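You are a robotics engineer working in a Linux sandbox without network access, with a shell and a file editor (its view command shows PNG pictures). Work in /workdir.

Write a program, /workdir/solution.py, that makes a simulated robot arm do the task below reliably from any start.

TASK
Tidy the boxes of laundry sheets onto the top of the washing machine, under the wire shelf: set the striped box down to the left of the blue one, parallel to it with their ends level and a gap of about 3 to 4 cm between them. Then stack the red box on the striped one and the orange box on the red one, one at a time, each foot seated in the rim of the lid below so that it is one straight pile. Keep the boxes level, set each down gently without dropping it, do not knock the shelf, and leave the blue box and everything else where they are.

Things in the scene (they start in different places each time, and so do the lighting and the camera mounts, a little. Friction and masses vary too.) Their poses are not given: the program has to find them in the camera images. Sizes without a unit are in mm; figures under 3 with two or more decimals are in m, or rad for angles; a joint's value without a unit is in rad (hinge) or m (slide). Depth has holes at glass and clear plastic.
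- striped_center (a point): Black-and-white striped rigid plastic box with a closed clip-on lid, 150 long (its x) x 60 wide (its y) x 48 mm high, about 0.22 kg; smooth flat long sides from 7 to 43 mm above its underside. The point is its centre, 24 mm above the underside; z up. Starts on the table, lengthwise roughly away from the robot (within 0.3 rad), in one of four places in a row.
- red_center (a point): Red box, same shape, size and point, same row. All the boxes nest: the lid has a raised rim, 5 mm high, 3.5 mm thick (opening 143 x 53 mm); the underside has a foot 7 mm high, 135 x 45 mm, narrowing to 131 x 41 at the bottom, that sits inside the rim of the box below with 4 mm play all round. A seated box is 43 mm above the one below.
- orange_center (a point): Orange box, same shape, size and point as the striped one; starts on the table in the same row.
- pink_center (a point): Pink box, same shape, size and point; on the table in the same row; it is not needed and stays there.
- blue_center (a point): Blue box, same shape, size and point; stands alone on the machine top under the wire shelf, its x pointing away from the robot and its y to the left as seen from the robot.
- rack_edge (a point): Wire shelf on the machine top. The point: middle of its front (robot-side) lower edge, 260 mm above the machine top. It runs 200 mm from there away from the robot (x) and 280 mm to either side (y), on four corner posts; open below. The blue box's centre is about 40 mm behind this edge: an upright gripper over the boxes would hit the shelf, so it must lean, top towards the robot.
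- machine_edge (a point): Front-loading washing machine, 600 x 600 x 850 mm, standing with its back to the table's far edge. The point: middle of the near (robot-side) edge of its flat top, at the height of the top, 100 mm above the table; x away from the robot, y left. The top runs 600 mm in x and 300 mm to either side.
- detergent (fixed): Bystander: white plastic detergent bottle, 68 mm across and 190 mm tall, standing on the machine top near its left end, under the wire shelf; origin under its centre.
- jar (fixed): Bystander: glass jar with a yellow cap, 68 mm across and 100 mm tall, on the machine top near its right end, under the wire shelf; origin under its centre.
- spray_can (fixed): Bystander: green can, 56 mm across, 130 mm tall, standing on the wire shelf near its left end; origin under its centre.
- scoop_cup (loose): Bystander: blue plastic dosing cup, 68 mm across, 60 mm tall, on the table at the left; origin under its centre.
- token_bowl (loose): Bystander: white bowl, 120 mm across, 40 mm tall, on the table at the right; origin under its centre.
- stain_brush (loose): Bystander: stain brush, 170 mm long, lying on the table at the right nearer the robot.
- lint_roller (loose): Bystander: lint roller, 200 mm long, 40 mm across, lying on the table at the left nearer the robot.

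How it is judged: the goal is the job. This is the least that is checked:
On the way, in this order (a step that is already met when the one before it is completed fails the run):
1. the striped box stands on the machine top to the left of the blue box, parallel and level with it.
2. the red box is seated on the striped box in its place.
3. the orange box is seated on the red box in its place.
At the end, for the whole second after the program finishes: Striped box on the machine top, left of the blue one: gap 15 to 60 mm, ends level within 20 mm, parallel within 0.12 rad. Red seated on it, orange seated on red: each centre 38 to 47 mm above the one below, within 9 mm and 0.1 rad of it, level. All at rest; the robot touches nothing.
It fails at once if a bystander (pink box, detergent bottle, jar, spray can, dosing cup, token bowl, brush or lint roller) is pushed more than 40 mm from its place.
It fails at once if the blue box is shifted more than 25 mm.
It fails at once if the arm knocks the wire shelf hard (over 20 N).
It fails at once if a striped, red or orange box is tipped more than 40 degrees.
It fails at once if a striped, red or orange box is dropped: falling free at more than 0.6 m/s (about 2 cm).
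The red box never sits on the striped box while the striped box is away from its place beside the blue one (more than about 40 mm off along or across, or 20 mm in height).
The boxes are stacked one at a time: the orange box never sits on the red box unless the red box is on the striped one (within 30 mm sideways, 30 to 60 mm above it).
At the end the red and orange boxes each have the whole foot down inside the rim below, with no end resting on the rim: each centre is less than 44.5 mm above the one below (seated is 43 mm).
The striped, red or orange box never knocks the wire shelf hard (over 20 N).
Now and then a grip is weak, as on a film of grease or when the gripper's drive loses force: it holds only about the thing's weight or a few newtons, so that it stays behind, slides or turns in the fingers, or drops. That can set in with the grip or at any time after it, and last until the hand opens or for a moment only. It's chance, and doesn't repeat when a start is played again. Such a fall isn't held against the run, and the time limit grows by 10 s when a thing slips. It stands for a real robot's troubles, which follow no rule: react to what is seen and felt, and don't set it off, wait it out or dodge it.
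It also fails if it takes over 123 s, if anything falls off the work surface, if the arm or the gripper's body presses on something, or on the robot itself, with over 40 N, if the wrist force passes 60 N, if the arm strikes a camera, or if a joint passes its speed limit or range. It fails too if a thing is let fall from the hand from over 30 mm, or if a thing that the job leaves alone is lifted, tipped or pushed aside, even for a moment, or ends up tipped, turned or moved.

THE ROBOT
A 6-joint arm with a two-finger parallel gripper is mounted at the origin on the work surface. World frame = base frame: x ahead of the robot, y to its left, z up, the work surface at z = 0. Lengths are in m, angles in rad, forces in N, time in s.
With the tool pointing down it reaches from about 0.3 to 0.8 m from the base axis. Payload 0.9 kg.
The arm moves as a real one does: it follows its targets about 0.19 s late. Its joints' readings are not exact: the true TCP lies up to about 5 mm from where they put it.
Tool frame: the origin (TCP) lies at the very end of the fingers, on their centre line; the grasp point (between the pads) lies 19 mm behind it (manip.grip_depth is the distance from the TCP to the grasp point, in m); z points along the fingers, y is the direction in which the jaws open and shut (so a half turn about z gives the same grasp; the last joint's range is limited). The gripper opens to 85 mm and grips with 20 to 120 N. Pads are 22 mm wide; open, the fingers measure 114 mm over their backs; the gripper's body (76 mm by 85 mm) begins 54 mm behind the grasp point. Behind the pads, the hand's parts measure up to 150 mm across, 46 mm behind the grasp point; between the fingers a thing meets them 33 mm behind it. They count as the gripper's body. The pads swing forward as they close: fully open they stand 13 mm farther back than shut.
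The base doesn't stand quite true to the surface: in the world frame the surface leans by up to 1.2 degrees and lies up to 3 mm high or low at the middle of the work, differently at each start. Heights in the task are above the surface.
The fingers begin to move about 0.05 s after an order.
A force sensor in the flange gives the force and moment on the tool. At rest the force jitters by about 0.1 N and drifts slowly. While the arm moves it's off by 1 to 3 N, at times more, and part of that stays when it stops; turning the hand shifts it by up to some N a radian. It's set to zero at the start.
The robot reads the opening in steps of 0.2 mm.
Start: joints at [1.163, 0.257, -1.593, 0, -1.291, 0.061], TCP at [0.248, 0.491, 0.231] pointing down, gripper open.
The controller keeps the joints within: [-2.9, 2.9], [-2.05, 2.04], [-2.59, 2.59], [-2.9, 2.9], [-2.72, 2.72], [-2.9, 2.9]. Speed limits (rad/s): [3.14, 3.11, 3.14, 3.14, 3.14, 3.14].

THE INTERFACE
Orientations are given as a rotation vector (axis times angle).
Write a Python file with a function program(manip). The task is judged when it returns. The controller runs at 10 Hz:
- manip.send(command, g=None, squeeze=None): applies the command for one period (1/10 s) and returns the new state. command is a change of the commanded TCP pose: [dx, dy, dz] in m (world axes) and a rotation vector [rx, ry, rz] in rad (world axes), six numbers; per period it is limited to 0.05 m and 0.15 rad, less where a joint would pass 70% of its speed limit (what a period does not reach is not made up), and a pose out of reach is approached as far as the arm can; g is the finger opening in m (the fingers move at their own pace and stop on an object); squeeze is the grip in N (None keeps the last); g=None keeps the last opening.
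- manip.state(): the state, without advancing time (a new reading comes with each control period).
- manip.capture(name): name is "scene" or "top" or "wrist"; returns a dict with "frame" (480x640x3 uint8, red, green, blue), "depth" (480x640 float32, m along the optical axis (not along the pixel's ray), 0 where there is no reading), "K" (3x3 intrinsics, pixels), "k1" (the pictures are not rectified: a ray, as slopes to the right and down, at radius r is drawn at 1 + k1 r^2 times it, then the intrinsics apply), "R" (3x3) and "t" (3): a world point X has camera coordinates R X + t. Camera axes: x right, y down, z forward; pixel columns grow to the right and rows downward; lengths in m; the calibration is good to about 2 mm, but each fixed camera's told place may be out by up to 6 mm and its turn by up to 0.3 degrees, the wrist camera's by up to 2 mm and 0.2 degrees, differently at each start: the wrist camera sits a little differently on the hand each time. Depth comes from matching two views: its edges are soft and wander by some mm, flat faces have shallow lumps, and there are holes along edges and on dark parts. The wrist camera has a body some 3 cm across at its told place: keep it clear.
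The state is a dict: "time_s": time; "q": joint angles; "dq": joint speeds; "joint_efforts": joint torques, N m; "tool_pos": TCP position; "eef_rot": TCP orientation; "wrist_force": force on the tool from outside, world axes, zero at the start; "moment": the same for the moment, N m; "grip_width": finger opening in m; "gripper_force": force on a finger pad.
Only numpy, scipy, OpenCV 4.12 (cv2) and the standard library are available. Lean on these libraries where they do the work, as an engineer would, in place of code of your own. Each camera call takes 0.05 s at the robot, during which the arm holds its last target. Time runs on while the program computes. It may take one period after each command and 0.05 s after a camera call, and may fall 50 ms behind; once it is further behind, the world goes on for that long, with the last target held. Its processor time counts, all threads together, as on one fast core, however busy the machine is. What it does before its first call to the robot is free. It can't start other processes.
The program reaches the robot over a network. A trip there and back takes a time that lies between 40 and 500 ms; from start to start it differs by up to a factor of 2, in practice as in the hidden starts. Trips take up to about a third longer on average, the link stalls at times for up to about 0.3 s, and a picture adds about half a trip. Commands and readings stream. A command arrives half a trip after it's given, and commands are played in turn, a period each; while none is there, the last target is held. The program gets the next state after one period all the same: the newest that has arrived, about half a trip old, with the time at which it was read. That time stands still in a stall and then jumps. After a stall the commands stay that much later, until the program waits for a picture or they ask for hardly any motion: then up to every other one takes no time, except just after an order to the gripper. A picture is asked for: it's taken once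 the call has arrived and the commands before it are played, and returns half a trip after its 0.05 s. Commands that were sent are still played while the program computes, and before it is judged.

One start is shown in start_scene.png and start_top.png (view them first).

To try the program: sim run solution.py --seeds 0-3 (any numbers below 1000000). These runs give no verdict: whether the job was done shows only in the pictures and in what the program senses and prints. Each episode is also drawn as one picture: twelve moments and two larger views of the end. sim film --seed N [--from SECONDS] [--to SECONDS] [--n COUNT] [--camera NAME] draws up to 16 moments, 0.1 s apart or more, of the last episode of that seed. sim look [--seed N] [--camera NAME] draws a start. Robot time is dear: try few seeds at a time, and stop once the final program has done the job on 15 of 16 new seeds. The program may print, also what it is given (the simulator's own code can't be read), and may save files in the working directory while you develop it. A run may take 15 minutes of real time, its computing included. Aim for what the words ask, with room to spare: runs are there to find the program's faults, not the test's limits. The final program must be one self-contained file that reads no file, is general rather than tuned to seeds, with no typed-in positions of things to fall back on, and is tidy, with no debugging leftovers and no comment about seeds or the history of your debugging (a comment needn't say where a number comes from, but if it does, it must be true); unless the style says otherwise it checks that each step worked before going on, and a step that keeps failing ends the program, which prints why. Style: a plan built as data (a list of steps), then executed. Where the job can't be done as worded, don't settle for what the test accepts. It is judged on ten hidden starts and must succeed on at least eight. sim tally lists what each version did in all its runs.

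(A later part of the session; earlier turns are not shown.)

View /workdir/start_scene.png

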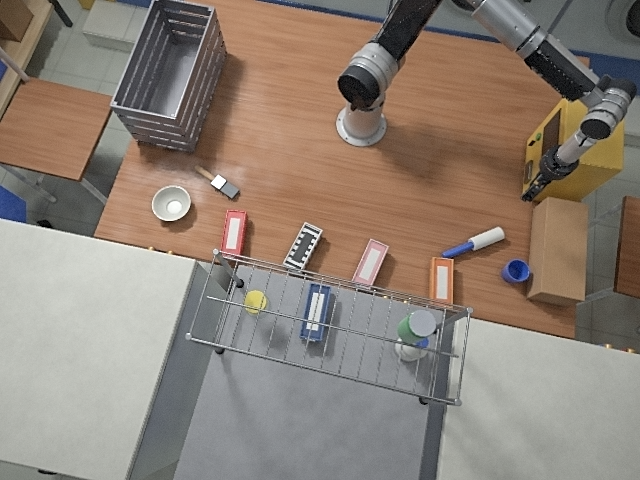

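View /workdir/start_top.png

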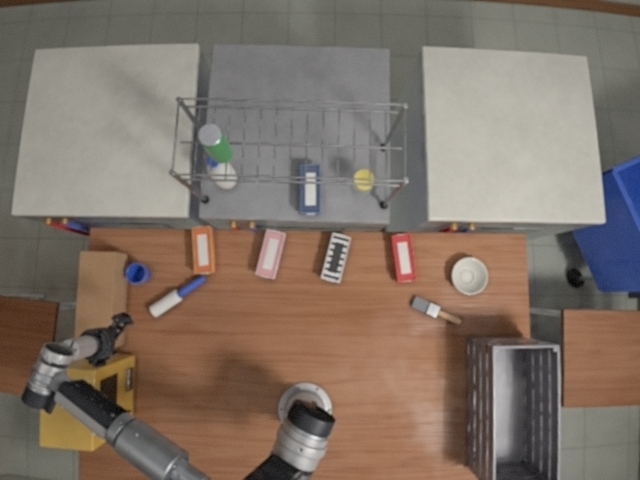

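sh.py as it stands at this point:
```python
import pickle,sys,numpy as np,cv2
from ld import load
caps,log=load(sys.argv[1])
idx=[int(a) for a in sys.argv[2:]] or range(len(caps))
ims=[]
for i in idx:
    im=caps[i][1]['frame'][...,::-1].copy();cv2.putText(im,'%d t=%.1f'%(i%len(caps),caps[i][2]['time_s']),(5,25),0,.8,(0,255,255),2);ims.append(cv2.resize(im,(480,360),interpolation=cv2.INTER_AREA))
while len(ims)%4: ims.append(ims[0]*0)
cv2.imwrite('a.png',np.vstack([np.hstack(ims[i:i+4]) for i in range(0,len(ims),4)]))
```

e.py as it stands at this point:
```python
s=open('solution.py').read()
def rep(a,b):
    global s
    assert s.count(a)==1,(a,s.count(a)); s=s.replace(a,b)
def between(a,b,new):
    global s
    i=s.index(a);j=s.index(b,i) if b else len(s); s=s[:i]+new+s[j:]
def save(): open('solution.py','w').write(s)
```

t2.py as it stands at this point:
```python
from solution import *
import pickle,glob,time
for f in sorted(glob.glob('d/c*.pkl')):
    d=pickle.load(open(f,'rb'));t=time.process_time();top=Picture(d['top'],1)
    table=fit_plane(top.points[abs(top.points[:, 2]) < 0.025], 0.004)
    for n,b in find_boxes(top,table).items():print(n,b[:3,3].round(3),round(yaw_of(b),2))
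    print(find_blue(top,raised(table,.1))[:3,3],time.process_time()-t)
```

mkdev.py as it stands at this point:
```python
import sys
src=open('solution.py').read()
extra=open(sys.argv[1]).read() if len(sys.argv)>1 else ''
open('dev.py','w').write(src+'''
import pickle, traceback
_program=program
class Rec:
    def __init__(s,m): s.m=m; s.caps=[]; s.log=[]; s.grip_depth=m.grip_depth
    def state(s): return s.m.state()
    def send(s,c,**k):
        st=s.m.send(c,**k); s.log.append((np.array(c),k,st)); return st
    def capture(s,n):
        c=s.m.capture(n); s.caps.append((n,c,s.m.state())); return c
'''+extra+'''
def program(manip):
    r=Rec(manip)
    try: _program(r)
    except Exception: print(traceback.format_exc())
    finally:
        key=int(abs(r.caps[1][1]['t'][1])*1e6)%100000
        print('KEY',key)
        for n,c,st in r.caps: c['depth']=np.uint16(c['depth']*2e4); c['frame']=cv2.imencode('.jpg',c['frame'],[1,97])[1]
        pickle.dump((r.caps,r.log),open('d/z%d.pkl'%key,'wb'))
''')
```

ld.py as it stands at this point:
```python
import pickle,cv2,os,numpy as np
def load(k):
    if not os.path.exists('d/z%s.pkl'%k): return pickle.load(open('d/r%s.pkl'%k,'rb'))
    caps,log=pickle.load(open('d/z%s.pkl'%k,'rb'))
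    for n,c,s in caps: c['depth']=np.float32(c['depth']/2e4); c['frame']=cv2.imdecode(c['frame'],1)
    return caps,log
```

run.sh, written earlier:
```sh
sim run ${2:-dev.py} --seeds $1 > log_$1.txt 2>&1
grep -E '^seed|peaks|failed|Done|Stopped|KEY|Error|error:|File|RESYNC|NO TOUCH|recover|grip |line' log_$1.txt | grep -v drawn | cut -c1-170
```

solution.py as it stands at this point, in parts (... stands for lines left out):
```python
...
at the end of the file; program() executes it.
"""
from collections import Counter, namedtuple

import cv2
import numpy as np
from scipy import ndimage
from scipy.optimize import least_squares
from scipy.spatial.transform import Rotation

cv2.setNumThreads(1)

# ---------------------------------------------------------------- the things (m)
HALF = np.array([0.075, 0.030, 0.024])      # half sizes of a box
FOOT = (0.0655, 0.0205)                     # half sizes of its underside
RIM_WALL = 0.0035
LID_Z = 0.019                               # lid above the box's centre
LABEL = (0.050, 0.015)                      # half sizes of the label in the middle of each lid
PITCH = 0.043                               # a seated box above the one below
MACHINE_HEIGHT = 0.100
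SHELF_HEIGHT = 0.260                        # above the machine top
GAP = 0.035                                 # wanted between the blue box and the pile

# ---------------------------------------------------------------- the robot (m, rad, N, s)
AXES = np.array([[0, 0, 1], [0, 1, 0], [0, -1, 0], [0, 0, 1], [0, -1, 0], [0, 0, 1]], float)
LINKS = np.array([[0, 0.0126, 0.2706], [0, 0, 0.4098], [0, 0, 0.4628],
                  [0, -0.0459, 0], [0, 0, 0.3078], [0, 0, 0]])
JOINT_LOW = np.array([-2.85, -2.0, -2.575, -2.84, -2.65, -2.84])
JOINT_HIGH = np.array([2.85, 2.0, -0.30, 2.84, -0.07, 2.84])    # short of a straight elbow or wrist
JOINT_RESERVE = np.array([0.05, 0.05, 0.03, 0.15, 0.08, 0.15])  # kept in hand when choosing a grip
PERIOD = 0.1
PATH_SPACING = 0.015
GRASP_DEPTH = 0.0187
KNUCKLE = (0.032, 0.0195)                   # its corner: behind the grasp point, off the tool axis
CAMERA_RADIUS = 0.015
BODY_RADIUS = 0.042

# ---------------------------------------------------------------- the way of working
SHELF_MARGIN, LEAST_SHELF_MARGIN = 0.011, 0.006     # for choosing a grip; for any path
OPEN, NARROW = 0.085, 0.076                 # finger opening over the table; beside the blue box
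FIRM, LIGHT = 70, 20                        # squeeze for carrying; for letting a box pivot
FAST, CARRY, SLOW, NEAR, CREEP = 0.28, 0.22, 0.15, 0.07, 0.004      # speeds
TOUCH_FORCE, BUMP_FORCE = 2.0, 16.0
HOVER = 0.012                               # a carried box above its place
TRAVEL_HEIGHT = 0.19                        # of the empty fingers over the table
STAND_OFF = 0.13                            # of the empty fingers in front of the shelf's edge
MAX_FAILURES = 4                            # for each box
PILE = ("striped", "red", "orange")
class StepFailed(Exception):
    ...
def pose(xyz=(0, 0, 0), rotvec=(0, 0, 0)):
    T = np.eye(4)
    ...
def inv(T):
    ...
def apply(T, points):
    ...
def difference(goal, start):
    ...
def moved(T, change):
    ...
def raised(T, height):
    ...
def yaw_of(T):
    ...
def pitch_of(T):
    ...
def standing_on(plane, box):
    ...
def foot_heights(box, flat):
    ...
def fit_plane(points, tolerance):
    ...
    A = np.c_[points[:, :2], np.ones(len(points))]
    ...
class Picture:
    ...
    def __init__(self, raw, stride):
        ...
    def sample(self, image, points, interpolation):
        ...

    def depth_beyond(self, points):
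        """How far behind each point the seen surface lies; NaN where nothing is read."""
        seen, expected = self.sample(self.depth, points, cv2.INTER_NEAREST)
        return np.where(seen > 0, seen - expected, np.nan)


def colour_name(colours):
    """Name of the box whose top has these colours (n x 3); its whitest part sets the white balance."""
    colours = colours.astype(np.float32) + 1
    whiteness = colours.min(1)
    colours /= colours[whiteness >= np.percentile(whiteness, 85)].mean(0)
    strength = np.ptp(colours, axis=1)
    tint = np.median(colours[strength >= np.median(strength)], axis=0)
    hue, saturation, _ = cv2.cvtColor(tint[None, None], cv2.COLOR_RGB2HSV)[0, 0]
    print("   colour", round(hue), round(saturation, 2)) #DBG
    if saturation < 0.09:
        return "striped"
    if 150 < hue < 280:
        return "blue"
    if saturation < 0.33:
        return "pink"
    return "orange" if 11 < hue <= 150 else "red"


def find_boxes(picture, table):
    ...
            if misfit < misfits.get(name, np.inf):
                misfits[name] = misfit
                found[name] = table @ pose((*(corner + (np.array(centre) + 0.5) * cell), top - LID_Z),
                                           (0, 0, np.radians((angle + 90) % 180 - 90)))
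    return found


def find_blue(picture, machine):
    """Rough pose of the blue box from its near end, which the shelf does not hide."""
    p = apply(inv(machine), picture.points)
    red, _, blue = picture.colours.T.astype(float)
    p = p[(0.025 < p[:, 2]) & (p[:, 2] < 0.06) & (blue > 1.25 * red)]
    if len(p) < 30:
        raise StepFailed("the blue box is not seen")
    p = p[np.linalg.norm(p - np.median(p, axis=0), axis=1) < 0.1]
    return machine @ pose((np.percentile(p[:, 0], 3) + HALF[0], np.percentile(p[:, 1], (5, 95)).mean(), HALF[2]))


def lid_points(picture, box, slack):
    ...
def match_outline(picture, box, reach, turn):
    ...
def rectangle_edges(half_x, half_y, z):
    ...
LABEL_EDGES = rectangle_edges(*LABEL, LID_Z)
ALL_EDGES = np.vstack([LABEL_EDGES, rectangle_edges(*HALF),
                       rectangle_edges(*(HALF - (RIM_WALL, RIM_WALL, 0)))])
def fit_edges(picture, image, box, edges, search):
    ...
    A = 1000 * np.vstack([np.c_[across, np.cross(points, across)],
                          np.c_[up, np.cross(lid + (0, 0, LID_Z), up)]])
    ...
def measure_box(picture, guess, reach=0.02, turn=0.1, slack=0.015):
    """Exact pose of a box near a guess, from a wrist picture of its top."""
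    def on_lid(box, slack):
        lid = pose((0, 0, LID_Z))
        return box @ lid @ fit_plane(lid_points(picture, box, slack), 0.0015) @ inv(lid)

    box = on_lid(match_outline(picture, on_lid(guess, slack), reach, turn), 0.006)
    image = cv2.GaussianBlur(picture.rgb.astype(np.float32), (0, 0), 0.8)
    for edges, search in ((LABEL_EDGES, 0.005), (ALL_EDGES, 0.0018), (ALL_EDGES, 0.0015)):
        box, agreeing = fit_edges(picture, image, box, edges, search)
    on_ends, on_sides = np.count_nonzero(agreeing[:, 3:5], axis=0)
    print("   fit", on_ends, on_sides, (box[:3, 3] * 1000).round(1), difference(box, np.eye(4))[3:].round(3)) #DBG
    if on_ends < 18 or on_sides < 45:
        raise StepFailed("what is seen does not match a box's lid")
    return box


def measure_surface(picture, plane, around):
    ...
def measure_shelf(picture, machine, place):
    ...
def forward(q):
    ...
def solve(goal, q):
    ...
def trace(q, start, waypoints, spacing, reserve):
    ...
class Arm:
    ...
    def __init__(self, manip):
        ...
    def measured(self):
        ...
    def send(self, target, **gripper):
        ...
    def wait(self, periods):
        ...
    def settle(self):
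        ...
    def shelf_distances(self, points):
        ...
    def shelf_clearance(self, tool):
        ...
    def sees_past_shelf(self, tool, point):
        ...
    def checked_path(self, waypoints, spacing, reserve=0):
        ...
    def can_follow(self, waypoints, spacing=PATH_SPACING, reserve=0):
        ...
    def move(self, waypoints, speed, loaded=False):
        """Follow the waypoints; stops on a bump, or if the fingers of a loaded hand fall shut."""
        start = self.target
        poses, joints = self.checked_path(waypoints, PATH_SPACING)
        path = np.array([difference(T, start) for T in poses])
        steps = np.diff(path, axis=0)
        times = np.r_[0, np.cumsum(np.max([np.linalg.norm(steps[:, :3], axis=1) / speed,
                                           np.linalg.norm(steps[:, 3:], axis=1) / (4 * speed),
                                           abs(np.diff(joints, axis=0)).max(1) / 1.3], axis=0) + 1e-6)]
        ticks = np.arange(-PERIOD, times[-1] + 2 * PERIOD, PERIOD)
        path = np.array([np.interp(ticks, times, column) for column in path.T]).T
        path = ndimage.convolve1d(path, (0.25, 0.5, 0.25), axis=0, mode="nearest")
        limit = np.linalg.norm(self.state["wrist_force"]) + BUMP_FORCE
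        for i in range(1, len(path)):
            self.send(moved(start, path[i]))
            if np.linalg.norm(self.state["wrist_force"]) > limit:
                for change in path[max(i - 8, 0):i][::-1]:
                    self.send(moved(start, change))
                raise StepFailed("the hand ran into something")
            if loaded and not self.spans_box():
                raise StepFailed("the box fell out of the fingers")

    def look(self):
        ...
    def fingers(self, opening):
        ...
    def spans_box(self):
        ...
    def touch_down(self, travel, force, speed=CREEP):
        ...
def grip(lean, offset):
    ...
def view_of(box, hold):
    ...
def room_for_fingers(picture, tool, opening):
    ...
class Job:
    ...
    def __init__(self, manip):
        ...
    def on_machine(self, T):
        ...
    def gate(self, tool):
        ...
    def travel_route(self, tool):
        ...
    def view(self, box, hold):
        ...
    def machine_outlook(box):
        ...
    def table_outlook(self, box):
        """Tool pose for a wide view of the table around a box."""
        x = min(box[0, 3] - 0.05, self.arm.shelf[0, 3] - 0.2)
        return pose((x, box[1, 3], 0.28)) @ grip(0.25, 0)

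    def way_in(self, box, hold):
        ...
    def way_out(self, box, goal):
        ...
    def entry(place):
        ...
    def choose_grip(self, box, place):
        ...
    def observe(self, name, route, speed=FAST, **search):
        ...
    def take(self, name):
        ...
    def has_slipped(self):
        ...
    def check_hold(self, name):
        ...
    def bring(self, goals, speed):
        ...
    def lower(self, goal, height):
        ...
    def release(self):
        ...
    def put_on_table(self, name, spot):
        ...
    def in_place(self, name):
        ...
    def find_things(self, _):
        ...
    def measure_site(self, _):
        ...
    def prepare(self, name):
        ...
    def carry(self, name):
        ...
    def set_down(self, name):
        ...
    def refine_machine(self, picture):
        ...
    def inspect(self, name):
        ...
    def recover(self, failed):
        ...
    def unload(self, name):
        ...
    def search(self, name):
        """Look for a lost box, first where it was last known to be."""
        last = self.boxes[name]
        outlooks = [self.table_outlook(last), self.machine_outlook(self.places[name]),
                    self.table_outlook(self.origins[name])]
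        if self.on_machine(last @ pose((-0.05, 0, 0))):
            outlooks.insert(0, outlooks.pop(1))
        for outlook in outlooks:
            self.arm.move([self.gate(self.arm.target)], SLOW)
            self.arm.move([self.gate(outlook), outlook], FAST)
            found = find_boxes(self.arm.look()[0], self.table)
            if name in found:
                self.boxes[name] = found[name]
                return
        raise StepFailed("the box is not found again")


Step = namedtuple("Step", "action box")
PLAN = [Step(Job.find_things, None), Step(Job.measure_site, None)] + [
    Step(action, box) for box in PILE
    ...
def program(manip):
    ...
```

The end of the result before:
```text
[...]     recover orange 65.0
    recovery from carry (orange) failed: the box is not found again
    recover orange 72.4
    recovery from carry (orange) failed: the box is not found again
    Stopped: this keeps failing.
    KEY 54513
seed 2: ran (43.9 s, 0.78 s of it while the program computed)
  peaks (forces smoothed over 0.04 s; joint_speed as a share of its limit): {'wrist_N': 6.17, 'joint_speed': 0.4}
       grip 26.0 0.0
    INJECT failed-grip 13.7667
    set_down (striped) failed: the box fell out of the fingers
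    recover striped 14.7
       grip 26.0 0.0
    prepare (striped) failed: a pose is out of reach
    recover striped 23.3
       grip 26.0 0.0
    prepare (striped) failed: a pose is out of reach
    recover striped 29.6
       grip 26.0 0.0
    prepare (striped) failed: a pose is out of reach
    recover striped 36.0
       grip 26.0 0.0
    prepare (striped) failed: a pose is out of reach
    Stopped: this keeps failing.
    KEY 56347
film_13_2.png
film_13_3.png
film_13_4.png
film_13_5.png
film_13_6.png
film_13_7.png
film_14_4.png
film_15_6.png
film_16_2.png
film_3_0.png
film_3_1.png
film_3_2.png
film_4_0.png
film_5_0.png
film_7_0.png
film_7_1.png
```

```bash
cd /workdir; python3 sh.py 56992 5 6 7 8; cp a.png a1.png; python3 sh.py 54513 17 18 19 20; cp a.png a2.png;  python3 sh.py 56347 5 6 7 8; cp a.png a3.png; python3 -c "
import cv2,numpy as np
cv2.imwrite('a.png',np.vstack([cv2.imread('a%d.png'%i) for i in (1,2,3)]))"; sed -n '/INJECT/,$p' log_2.txt | head -20; sed -n '/INJECT/,$p' log_4.txt | head -30
```

View /workdir/a.png

```text
    INJECT failed-grip 13.7667
    set_down (striped) failed: the box fell out of the fingers
    recover striped 14.7
       t=15.4 lag [-0.  -0.6 -0.8  0.4  2.3 -0.8] q [ 0.08  0.41 -1.73 -0.12 -0.54  0.25] 0.005
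       t=19.5 lag [ 0.9 -0.5  0.2  0.7 -0.1 -0.7] q [ 0.1  -0.22 -1.94 -0.08 -0.81  0.13] 0.007
       colour 221 0.34
       t=21.4 lag [-0.2 -0.1 -1.1  0.5  2.9  0.1] q [ 0.11 -0.19 -2.   -0.03 -1.08  0.12] 0.004
       colour 359 0.49
       t=23.1 lag [ 0.  -1.4 -0.2 -0.1  0.5 -1.6] q [-0.15 -0.17 -1.97  0.04 -1.09 -0.17] 0.007
       colour 37 0.01
       colour 37 0.01
    prepare striped 23.1
       grip 26.0 0.0
    prepare (striped) failed: a pose is out of reach
    recover striped 23.3
       t=25.1 lag [-0.4 -1.1 -0.8  0.2  1.6 -1.2] q [-0.43 -0.05 -1.86  0.12 -1.1  -0.47] 0.005
       colour 16 0.48
       t=27.4 lag [ 0.4  0.3 -0.4 -0.5  0.6  1.2] q [ 0.09 -0.22 -1.94 -0.08 -0.81  0.13] 0.004
       colour 223 0.34
       colour 223 0.34
    INJECT failed-grip 13.5
    carry (striped) failed: the box fell out of the fingers
    recover striped 14.6
       t=15.6 lag [-0.1  0.6 -0.8  0.   1.1  1.2] q [-0.08  0.09 -2.08  0.06 -0.59 -0.16] 0.004
       t=19.0 lag [-0.4 -1.1  0.2  0.8  0.6 -1.7] q [-0.31 -0.06 -1.88  0.08 -1.09 -0.34] 0.005
       colour 1 0.54
       colour 23 0.02
       colour 357 0.19
       colour 3 0.01
       colour 200 0.01
       colour 148 0.01
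       colour 271 0.0
    prepare striped 19.0
       grip 23.0 0.0
    take striped 19.0
       t=21.7 lag [-0.1  0.6 -1.3  0.9  2.   1.1] q [-0.65  0.34 -1.89  0.34 -0.6  -0.79] 0.001
       fit 18 41 [ 493.8 -325.4   42.4] [-0.007  0.021 -0.153]
    take (striped) failed: what is seen does not match a box's lid
    recover striped 21.7
       t=24.2 lag [-0.5 -0.8  0.2 -0.6  0.8 -0.4] q [-0.67  0.13 -1.67  0.17 -1.15 -0.72] 0.002
       colour 11 0.02
       colour 357 0.2
       colour 21 0.01
       colour 227 0.01
       colour 227 0.01
       colour 242 0.0
    prepare striped 24.2
       grip 23.0 0.0
    take striped 24.2
       t=26.6 lag [-0.3 -0.1 -1.   0.8  1.5 -0.2] q [-0.62  0.32 -1.92  0.31 -0.57 -0.69] 0.001
```

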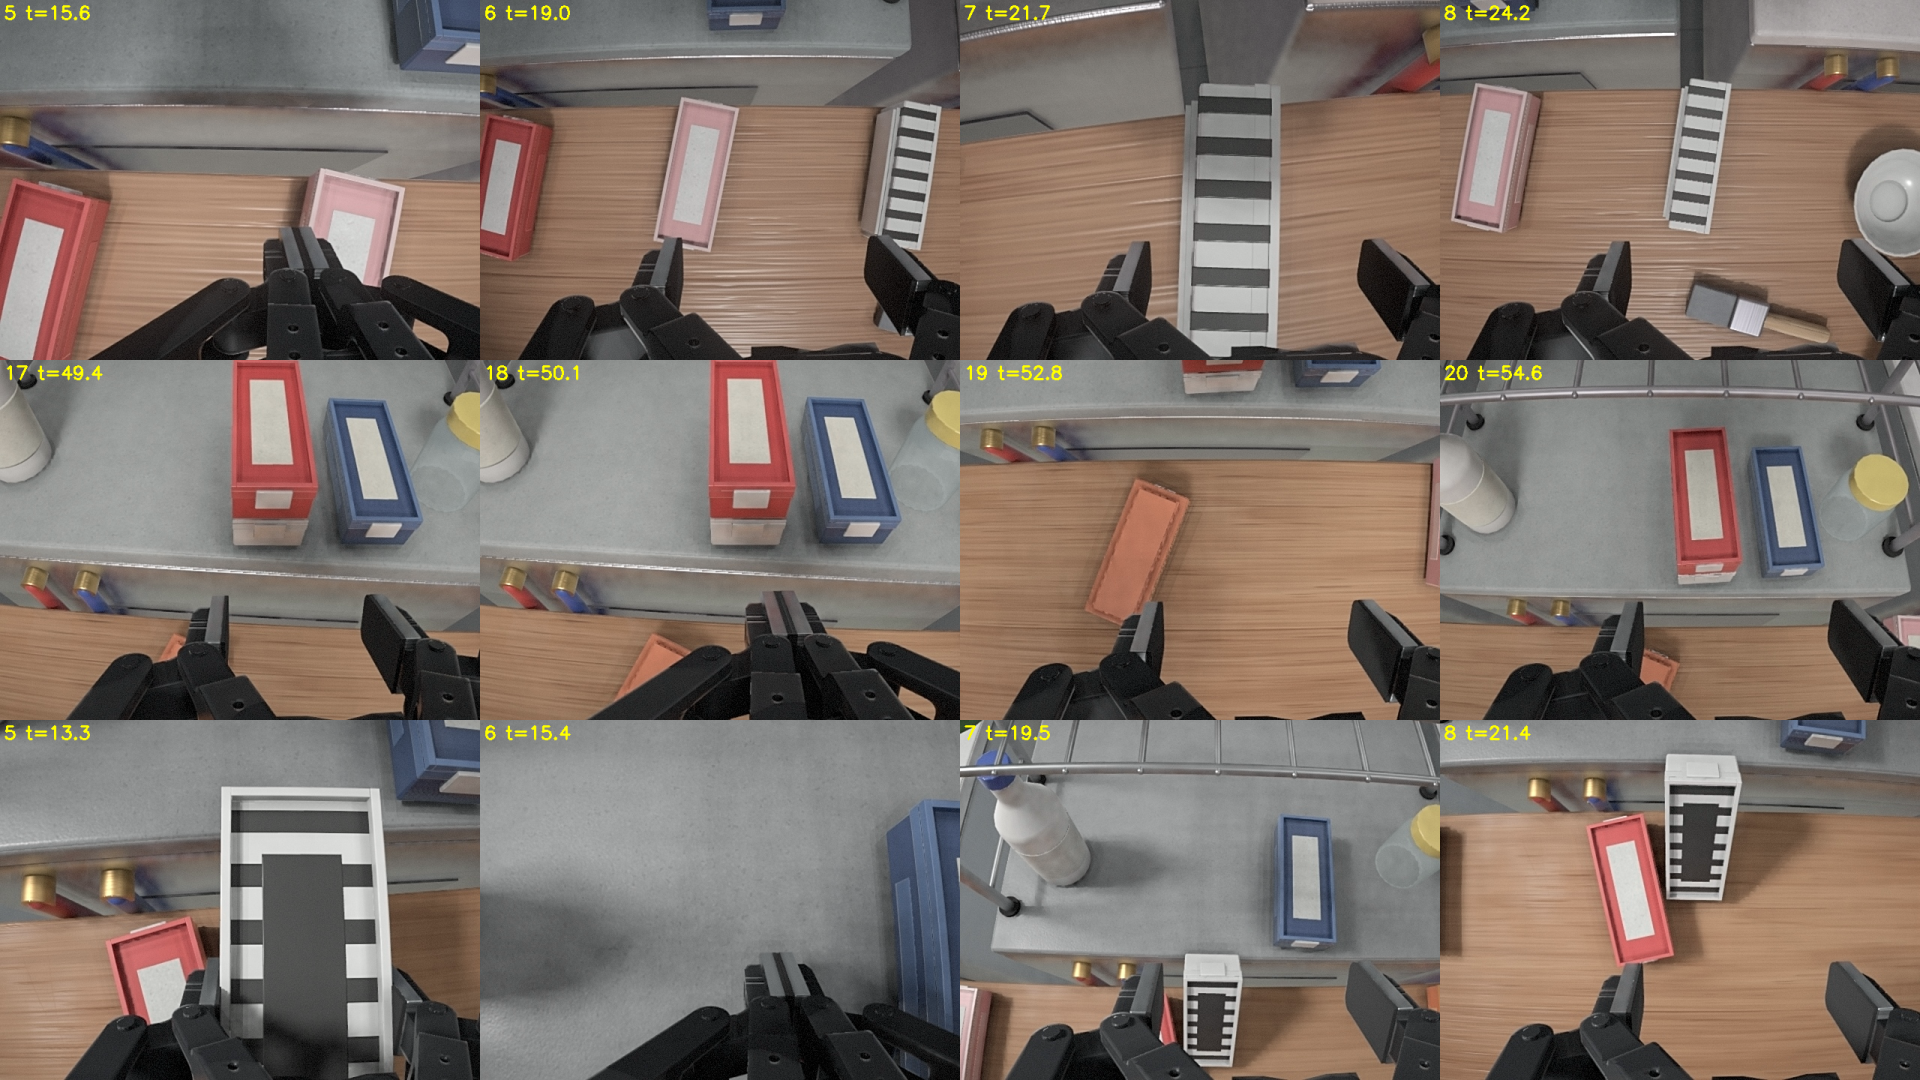

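```bash
cd /workdir; python3 - <<'E'
import e
from e import rep,between,save
rep('''        return "striped"
''','''        return "striped" if np.percentile(colours.min(1), 15) < 0.6 else "grey"
''')
rep('round(saturation, 2)) #DBG','round(saturation, 2), np.percentile(colours.min(1), 15).round(2)) #DBG')
save()
E
python3 t2.py | grep colour; python3 mkdev.py; bash run.sh 8-15
```

```text
   colour 1 0.5 0.41
   colour 355 0.15 0.81
   colour 19 0.48 0.46
   colour 22 0.05 0.35
   colour 21 0.46 0.48
   colour 22 0.03 0.38
   colour 2 0.47 0.43
   colour 356 0.17 0.76
   colour 358 0.17 0.78
   colour 23 0.05 0.41
   colour 2 0.48 0.41
   colour 21 0.47 0.46
seed 8: ran (65.93 s, 0.98 s of it while the program computed)
  peaks (forces smoothed over 0.04 s; joint_speed as a share of its limit): {'wrist_N': 12.22, 'joint_speed': 0.39}
       grip 26.0 0.0
       grip 32.0 0.0
       grip 47.0 0.026000000000000002
    Done: the three boxes are piled beside the blue one.
    KEY 47470
seed 9: ran (71.17 s, 1.12 s of it while the program computed)
  peaks (forces smoothed over 0.04 s; joint_speed as a share of its limit): {'wrist_N': 25.09, 'joint_speed': 0.42}
       grip 26.0 0.0
       grip 32.0 0.0
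       grip 47.0 0.028
    Done: the three boxes are piled beside the blue one.
    KEY 63027
seed 10: ran (64.08 s, 1.07 s of it while the program computed)
  peaks (forces smoothed over 0.04 s; joint_speed as a share of its limit): {'wrist_N': 15.14, 'joint_speed': 0.4}
       grip 26.0 0.0
       grip 26.0 0.016
       grip 44.0 0.034
    Done: the three boxes are piled beside the blue one.
    KEY 23893
seed 11: ran (66.38 s, 1.04 s of it while the program computed)
  peaks (forces smoothed over 0.04 s; joint_speed as a share of its limit): {'wrist_N': 18.35, 'joint_speed': 0.41}
       grip 29.0 0.0
       grip 32.0 0.008
       grip 44.0 0.048
    Done: the three boxes are piled beside the blue one.
    KEY 47886
seed 12: ran (62.4 s, 0.89 s of it while the program computed)
  peaks (forces smoothed over 0.04 s; joint_speed as a share of its limit): {'wrist_N': 15.34, 'joint_speed': 0.41}
       grip 23.0 0.0
       grip 29.0 0.0
       grip 47.0 0.018000000000000002
    Done: the three boxes are piled beside the blue one.
    KEY 49641
seed 13: ran (7.73 s, 0.36 s of it while the program computed)
  peaks (forces smoothed over 0.04 s; joint_speed as a share of its limit): {'wrist_N': 0.03, 'joint_speed': 0.0}
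    find_things (scene) failed: the striped box is not seen
    recover None 0.6
    find_things (scene) failed: the striped box is not seen
    recover None 2.0
    find_things (scene) failed: the striped box is not seen
    recover None 3.3
    find_things (scene) failed: the striped box is not seen
    recover None 4.5
    find_things (scene) failed: the striped box is not seen
    Stopped: this keeps failing.
    KEY 47058
seed 14: ran (70.96 s, 1.03 s of it while the program computed)
  peaks (forces smoothed over 0.04 s; joint_speed as a share of its limit): {'wrist_N': 25.95, 'joint_speed': 0.41}
       grip 26.0 0.0
       grip 32.0 0.004
       grip 44.0 0.042
    Done: the three boxes are piled beside the blue one.
    KEY 23883
seed 15: ran (64.48 s, 0.97 s of it while the program computed)
  peaks (forces smoothed over 0.04 s; joint_speed as a share of its limit): {'wrist_N': 10.39, 'joint_speed': 0.41}
       grip 26.0 0.0
       grip 32.0 0.004
       grip 47.0 0.034
    Done: the three boxes are piled beside the blue one.
    KEY 37749
```

```bash
cd /workdir; grep -h colour log_8-15.txt | sort -k3 -n | awk '{print $2,$3,$4}' | tr '\n' ';'; echo; grep -A8 '^seed 13: ran' log_8-15.txt; cat > t6.py <<'E'
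import sys,glob;from ld import *
for f in sorted(glob.glob('d/[rz]*.pkl')):
    k=f[3:-4]
    if f[2]=='r' and os.path.exists('d/z%s.pkl'%k): continue
    caps,log=load(k);out=[];t0=None;weak=False
    for c,kw,s in log:
        if kw.get('g')==0.0 and 'squeeze' in kw: t0=s['time_s'];weak=False
        elif kw.get('g',0)>.07: t0=None
        if t0 and s['time_s']>t0+.9 and s['gripper_force']<50 and not weak: out.append(round(s['time_s']-t0,1));weak=True
    print(k,out)
E
python3 t6.py; python3 sh.py 47058 0 1; grep -h "  slip" log_8-15.txt | awk -F'[][]' '{print $2}' | python3 -c "
import sys,numpy as np
a=np.array([l.split() for l in sys.stdin],float);print(a.min(0),a.max(0))"; grep -h "  fit" log_8-15.txt | awk '{print $2}' | sort -n | head -5 | tr '\n' ' ';grep -h "  fit" log_8-15.txt | awk '{print $3}' | sort -n | head -5 | tr '\n' ' '; grep -h width log_8-15.txt | awk '{print $NF}' | tr '\n' ' '
```

View /workdir/a.png

```text
42 0.0 0.98;207 0.01 0.93;22 0.02 0.67;27 0.02 0.67;27 0.02 0.68;17 0.03 0.68;22 0.03 0.37;26 0.03 0.4;26 0.03 0.49;26 0.03 0.68;37 0.04 0.35;43 0.04 0.34;28 0.06 0.39;23 0.07 0.42;356 0.13 0.81;353 0.14 0.8;353 0.14 0.8;354 0.14 0.75;354 0.14 0.8;355 0.14 0.8;3 0.15 0.76;352 0.16 0.78;354 0.16 0.78;359 0.16 0.74;349 0.17 0.77;360 0.17 0.76;3 0.36 0.52;19 0.41 0.51;21 0.41 0.48;1 0.44 0.44;2 0.44 0.45;2 0.44 0.45;21 0.44 0.49;21 0.44 0.49;22 0.44 0.49;22 0.44 0.49;2 0.45 0.45;20 0.45 0.49;21 0.45 0.49;22 0.45 0.49;3 0.45 0.45;3 0.45 0.45;20 0.47 0.45;0 0.48 0.41;1 0.48 0.42;1 0.48 0.42;21 0.48 0.45;21 0.48 0.46;0 0.49 0.41;2 0.5 0.38;
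seed 13: ran (7.73 s, 0.36 s of it while the program computed)
  peaks (forces smoothed over 0.04 s; joint_speed as a share of its limit): {'wrist_N': 0.03, 'joint_speed': 0.0}
  printed:
    find_things None 0.0
       t=0.6 lag [-0.   0.   0.   0.1  0.   0.1] q [ 1.16  0.26 -1.59  0.   -1.29  0.06] 0.001
       colour 3 0.45 0.45
       colour 26 0.03 0.68
       colour 22 0.45 0.49
       colour 356 0.13 0.81
28478 [1.0]
42103 []
49497 [1.0]
52292 []
54374 []
23883 []
23893 []
37749 []
47058 []
47470 []
47886 []
49641 []
54513 [5.5]
56347 [4.6]
56992 [3.4, 1.1]
63027 []
[ -0.9  -1.6  -0.1 -10.3 -11.9  -6.6] [ 0.8  1.2  1.1  3.2 -0.   6.6]
29 31 31 31 32 109 110 111 112 112 4.4] -2.9] -3.3] -0.2] 12.3] 24.6] 0.6] 15.1] 6.1] -0.1] 17.5] -1.7] -2.2] 15.1] 0.8] 0.5] 1.2] 7.7] 25.4] 0.2] 4.9] ] 1.9]
```

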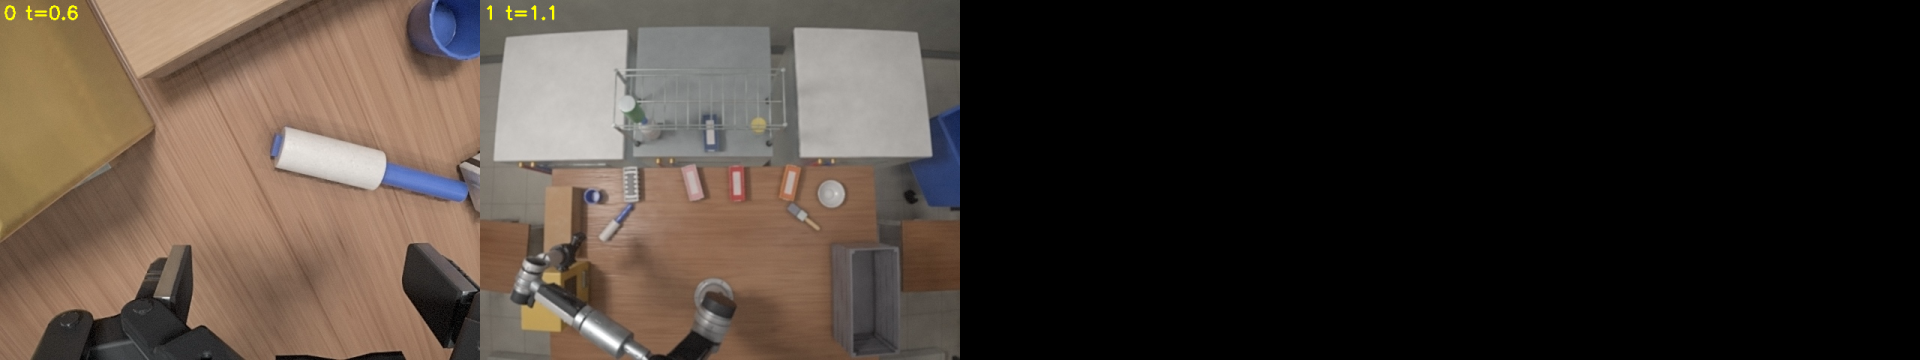

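```bash
cd /workdir; python3 - <<'E'
import e
from e import rep,between,save
rep('import least_squares','import least_squares, linear_sum_assignment')
rep('''GAP = 0.035 ''','''TINTS = {"striped": (25, 0.04), "pink": (355, 0.16), "red": (1, 0.45),      # hue, saturation
         "orange": (21, 0.45), "blue": (222, 0.32)}
GAP = 0.035 ''')
between('def colour_name(','def find_blue','''def chroma(hue, saturation):
    return saturation * np.exp(1j * np.radians(hue))


def tint_of(colours):
    """Chroma of a box's top, with its whitest part as white; None for a plain grey patch."""
    colours = colours.astype(np.float32) + 1
    whiteness = colours.min(1)
    colours /= colours[whiteness >= np.percentile(whiteness, 85)].mean(0)
    strength = np.ptp(colours, axis=1)
    tint = np.median(colours[strength >= np.median(strength)], axis=0)
    hue, saturation, _ = cv2.cvtColor(tint[None, None], cv2.COLOR_RGB2HSV)[0, 0]
    print("   colour", round(hue), round(saturation, 2), np.percentile(colours.min(1), 15).round(2)) #DBG
    if saturation < 0.05 and np.percentile(colours.min(1), 15) > 0.87:
        return None
    return chroma(hue, saturation)


def box_sized_patches(picture, table):
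    """(misfit, pose, colours) of each box-sized top, looked for in overlapping layers of height."""
    cell, corner, shape = 0.004, np.array([0.1, -0.6]), (200, 300)
    p = apply(inv(table), picture.points)
    cells = np.floor((p[:, :2] - corner) / cell).astype(int)
    inside = ((cells >= 0) & (cells < shape)).all(1)
    for low in np.arange(0.03, 0.23, 0.021):
        layer = np.flatnonzero(inside & (low < p[:, 2]) & (p[:, 2] < low + 0.05))
        mask = np.zeros(shape, np.uint8)
        mask[tuple(cells[layer].T)] = 1
        for operation, size in ((cv2.MORPH_CLOSE, 3), (cv2.MORPH_OPEN, 9)):
            disc = cv2.getStructuringElement(cv2.MORPH_ELLIPSE, (size, size))
            mask = cv2.morphologyEx(mask, operation, disc)
        labels, count = ndimage.label(mask)
        for label in range(1, count + 1):
            centre, (length, width), angle = cv2.minAreaRect(np.argwhere(labels == label).astype(np.float32))
            if length < width:
                length, width, angle = width, length, angle + 90
            misfit = np.linalg.norm((np.array([length, width]) * cell / 2 - HALF[:2]) / (0.018, 0.012))
            if misfit < 1:
                patch = layer[labels[tuple(cells[layer].T)] == label]
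                top = np.median(p[patch, 2])
                box = table @ pose((*(corner + (np.array(centre) + 0.5) * cell), top - LID_Z),
                                   (0, 0, np.radians((angle + 90) % 180 - 90)))
                print("   misfit", round(misfit, 2)) #DBG
                yield misfit, box, picture.colours[patch[p[patch, 2] > top - 0.008]]


def find_boxes(picture, table):
    """Rough poses of the boxes in a picture, named together so that their colours fit best."""
    boxes, tints = [], []
    for _, box, colours in sorted(box_sized_patches(picture, table), key=lambda patch: patch[0]):
        tint = tint_of(colours)
        if tint is not None and all(np.linalg.norm((box - other)[:3, 3]) > 0.035 for other in boxes):
            boxes.append(box)
            tints.append(tint)
    names = list(TINTS)
    distances = abs(np.subtract.outer(tints, [chroma(*TINTS[name]) for name in names]))
    return {names[j]: boxes[i] for i, j in zip(*linear_sum_assignment(distances ** 2)) if distances[i, j] < 0.25}


''')
rep("on_ends < 18 or on_sides < 45","on_ends < 18 or on_sides < 70")
rep(".max(1) / 1.3]",".max(1) / JOINT_SPEED]")
rep("PERIOD = 0.1\n","JOINT_SPEED = 1.6\nPERIOD = 0.1\n")
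rep("min(box[0, 3] - 0.05, self.arm.shelf[0, 3] - 0.2)","min(box[0, 3] - 0.08, self.arm.shelf[0, 3] - 0.23)")
rep('"the box is not found again"','"the box is not found standing upright"')
save()
E
cat > t7.py <<'E'
import glob,solution as S;from solution import *;from ld import *
out=[];S.print=lambda *a:out.append(a)
for f in sorted(glob.glob('d/[rz]*.pkl')):
    caps,log=load(f[3:-4]);top=Picture(caps[1][1],1);out.clear()
    table=fit_plane(top.points[abs(top.points[:, 2]) < 0.025], 0.004);m=raised(table,.1)
    B=find_boxes(top,table)
    p = apply(inv(m), top.points);r,_,b=top.colours.T.astype(float);band=(0.025 < p[:, 2]) & (p[:, 2] < 0.06)
    bl=find_blue(top,m);near=np.linalg.norm(p[:,:2]-bl[:2,3],axis=1)<.1
    err=''
    if len(caps)>2: err=((measure_box(Picture(caps[2][1],2),bl,reach=.03,turn=.25)-bl)[:3,3]*1000).round()
    print(f[2:-4],{k[:3]:round(float(v[1,3]),2) for k,v in B.items()},max(a[1] for a in out if 'misfit' in a[0]),[(int((band&near&(b>t*r)).sum()),int((band&~near&(b>t*r)).sum())) for t in (1.15,1.25,1.4)],err)
E
python3 t7.py
```

```text
r28478 {'str': -0.11, 'pin': 0.1, 'red': 0.33, 'ora': -0.36} 0.26 [(391, 0), (273, 0), (93, 0)] [-11.   3.  -4.]
r42103 {'red': -0.11, 'ora': 0.08, 'str': -0.34, 'pin': 0.35} 0.27 [(371, 6), (302, 4), (130, 0)] [-7. -4. -1.]
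r49497 {'ora': -0.36, 'red': -0.13, 'pin': 0.1, 'str': 0.33} 0.33 [(358, 0), (239, 0), (26, 0)] [ -9.  -2. -10.]
r52292 {'red': -0.08, 'pin': 0.15, 'ora': 0.35, 'str': -0.32} 0.48 [(368, 1), (269, 0), (71, 0)] [ -9. -10.   1.]
r54374 {'str': -0.09, 'red': 0.33, 'ora': -0.3, 'pin': 0.12} 0.22 [(419, 0), (319, 0), (140, 0)] [-17.  -4.  -6.]
r54513 {'str': 0.1, 'red': -0.09, 'pin': -0.35, 'ora': 0.33} 0.79 [(333, 0), (115, 0), (0, 0)] [-13.  -2.  -5.]
r56347 {'ora': -0.32, 'pin': 0.36, 'red': 0.08, 'str': -0.09} 0.39 [(335, 0), (234, 0), (112, 0)] [-18.  -7. -13.]
z23883 {'str': -0.09, 'pin': 0.31, 'ora': 0.09, 'red': -0.35} 0.36 [(308, 0), (108, 0), (11, 0)] [ -9. -13.  -6.]
z23893 {'red': -0.1, 'ora': 0.12, 'pin': 0.32, 'str': -0.35} 0.5 [(375, 0), (240, 0), (50, 0)] [-12.  -0.  -3.]
Traceback (most recent call last):
  File "/workdir/t7.py", line 8, in <module>
    bl=find_blue(top,m);near=np.linalg.norm(p[:,:2]-bl[:2,3],axis=1)<.1
  File "/workdir/solution.py", line 226, in find_blue
    raise StepFailed("the blue box is not seen")
solution.StepFailed: the blue box is not seen
```

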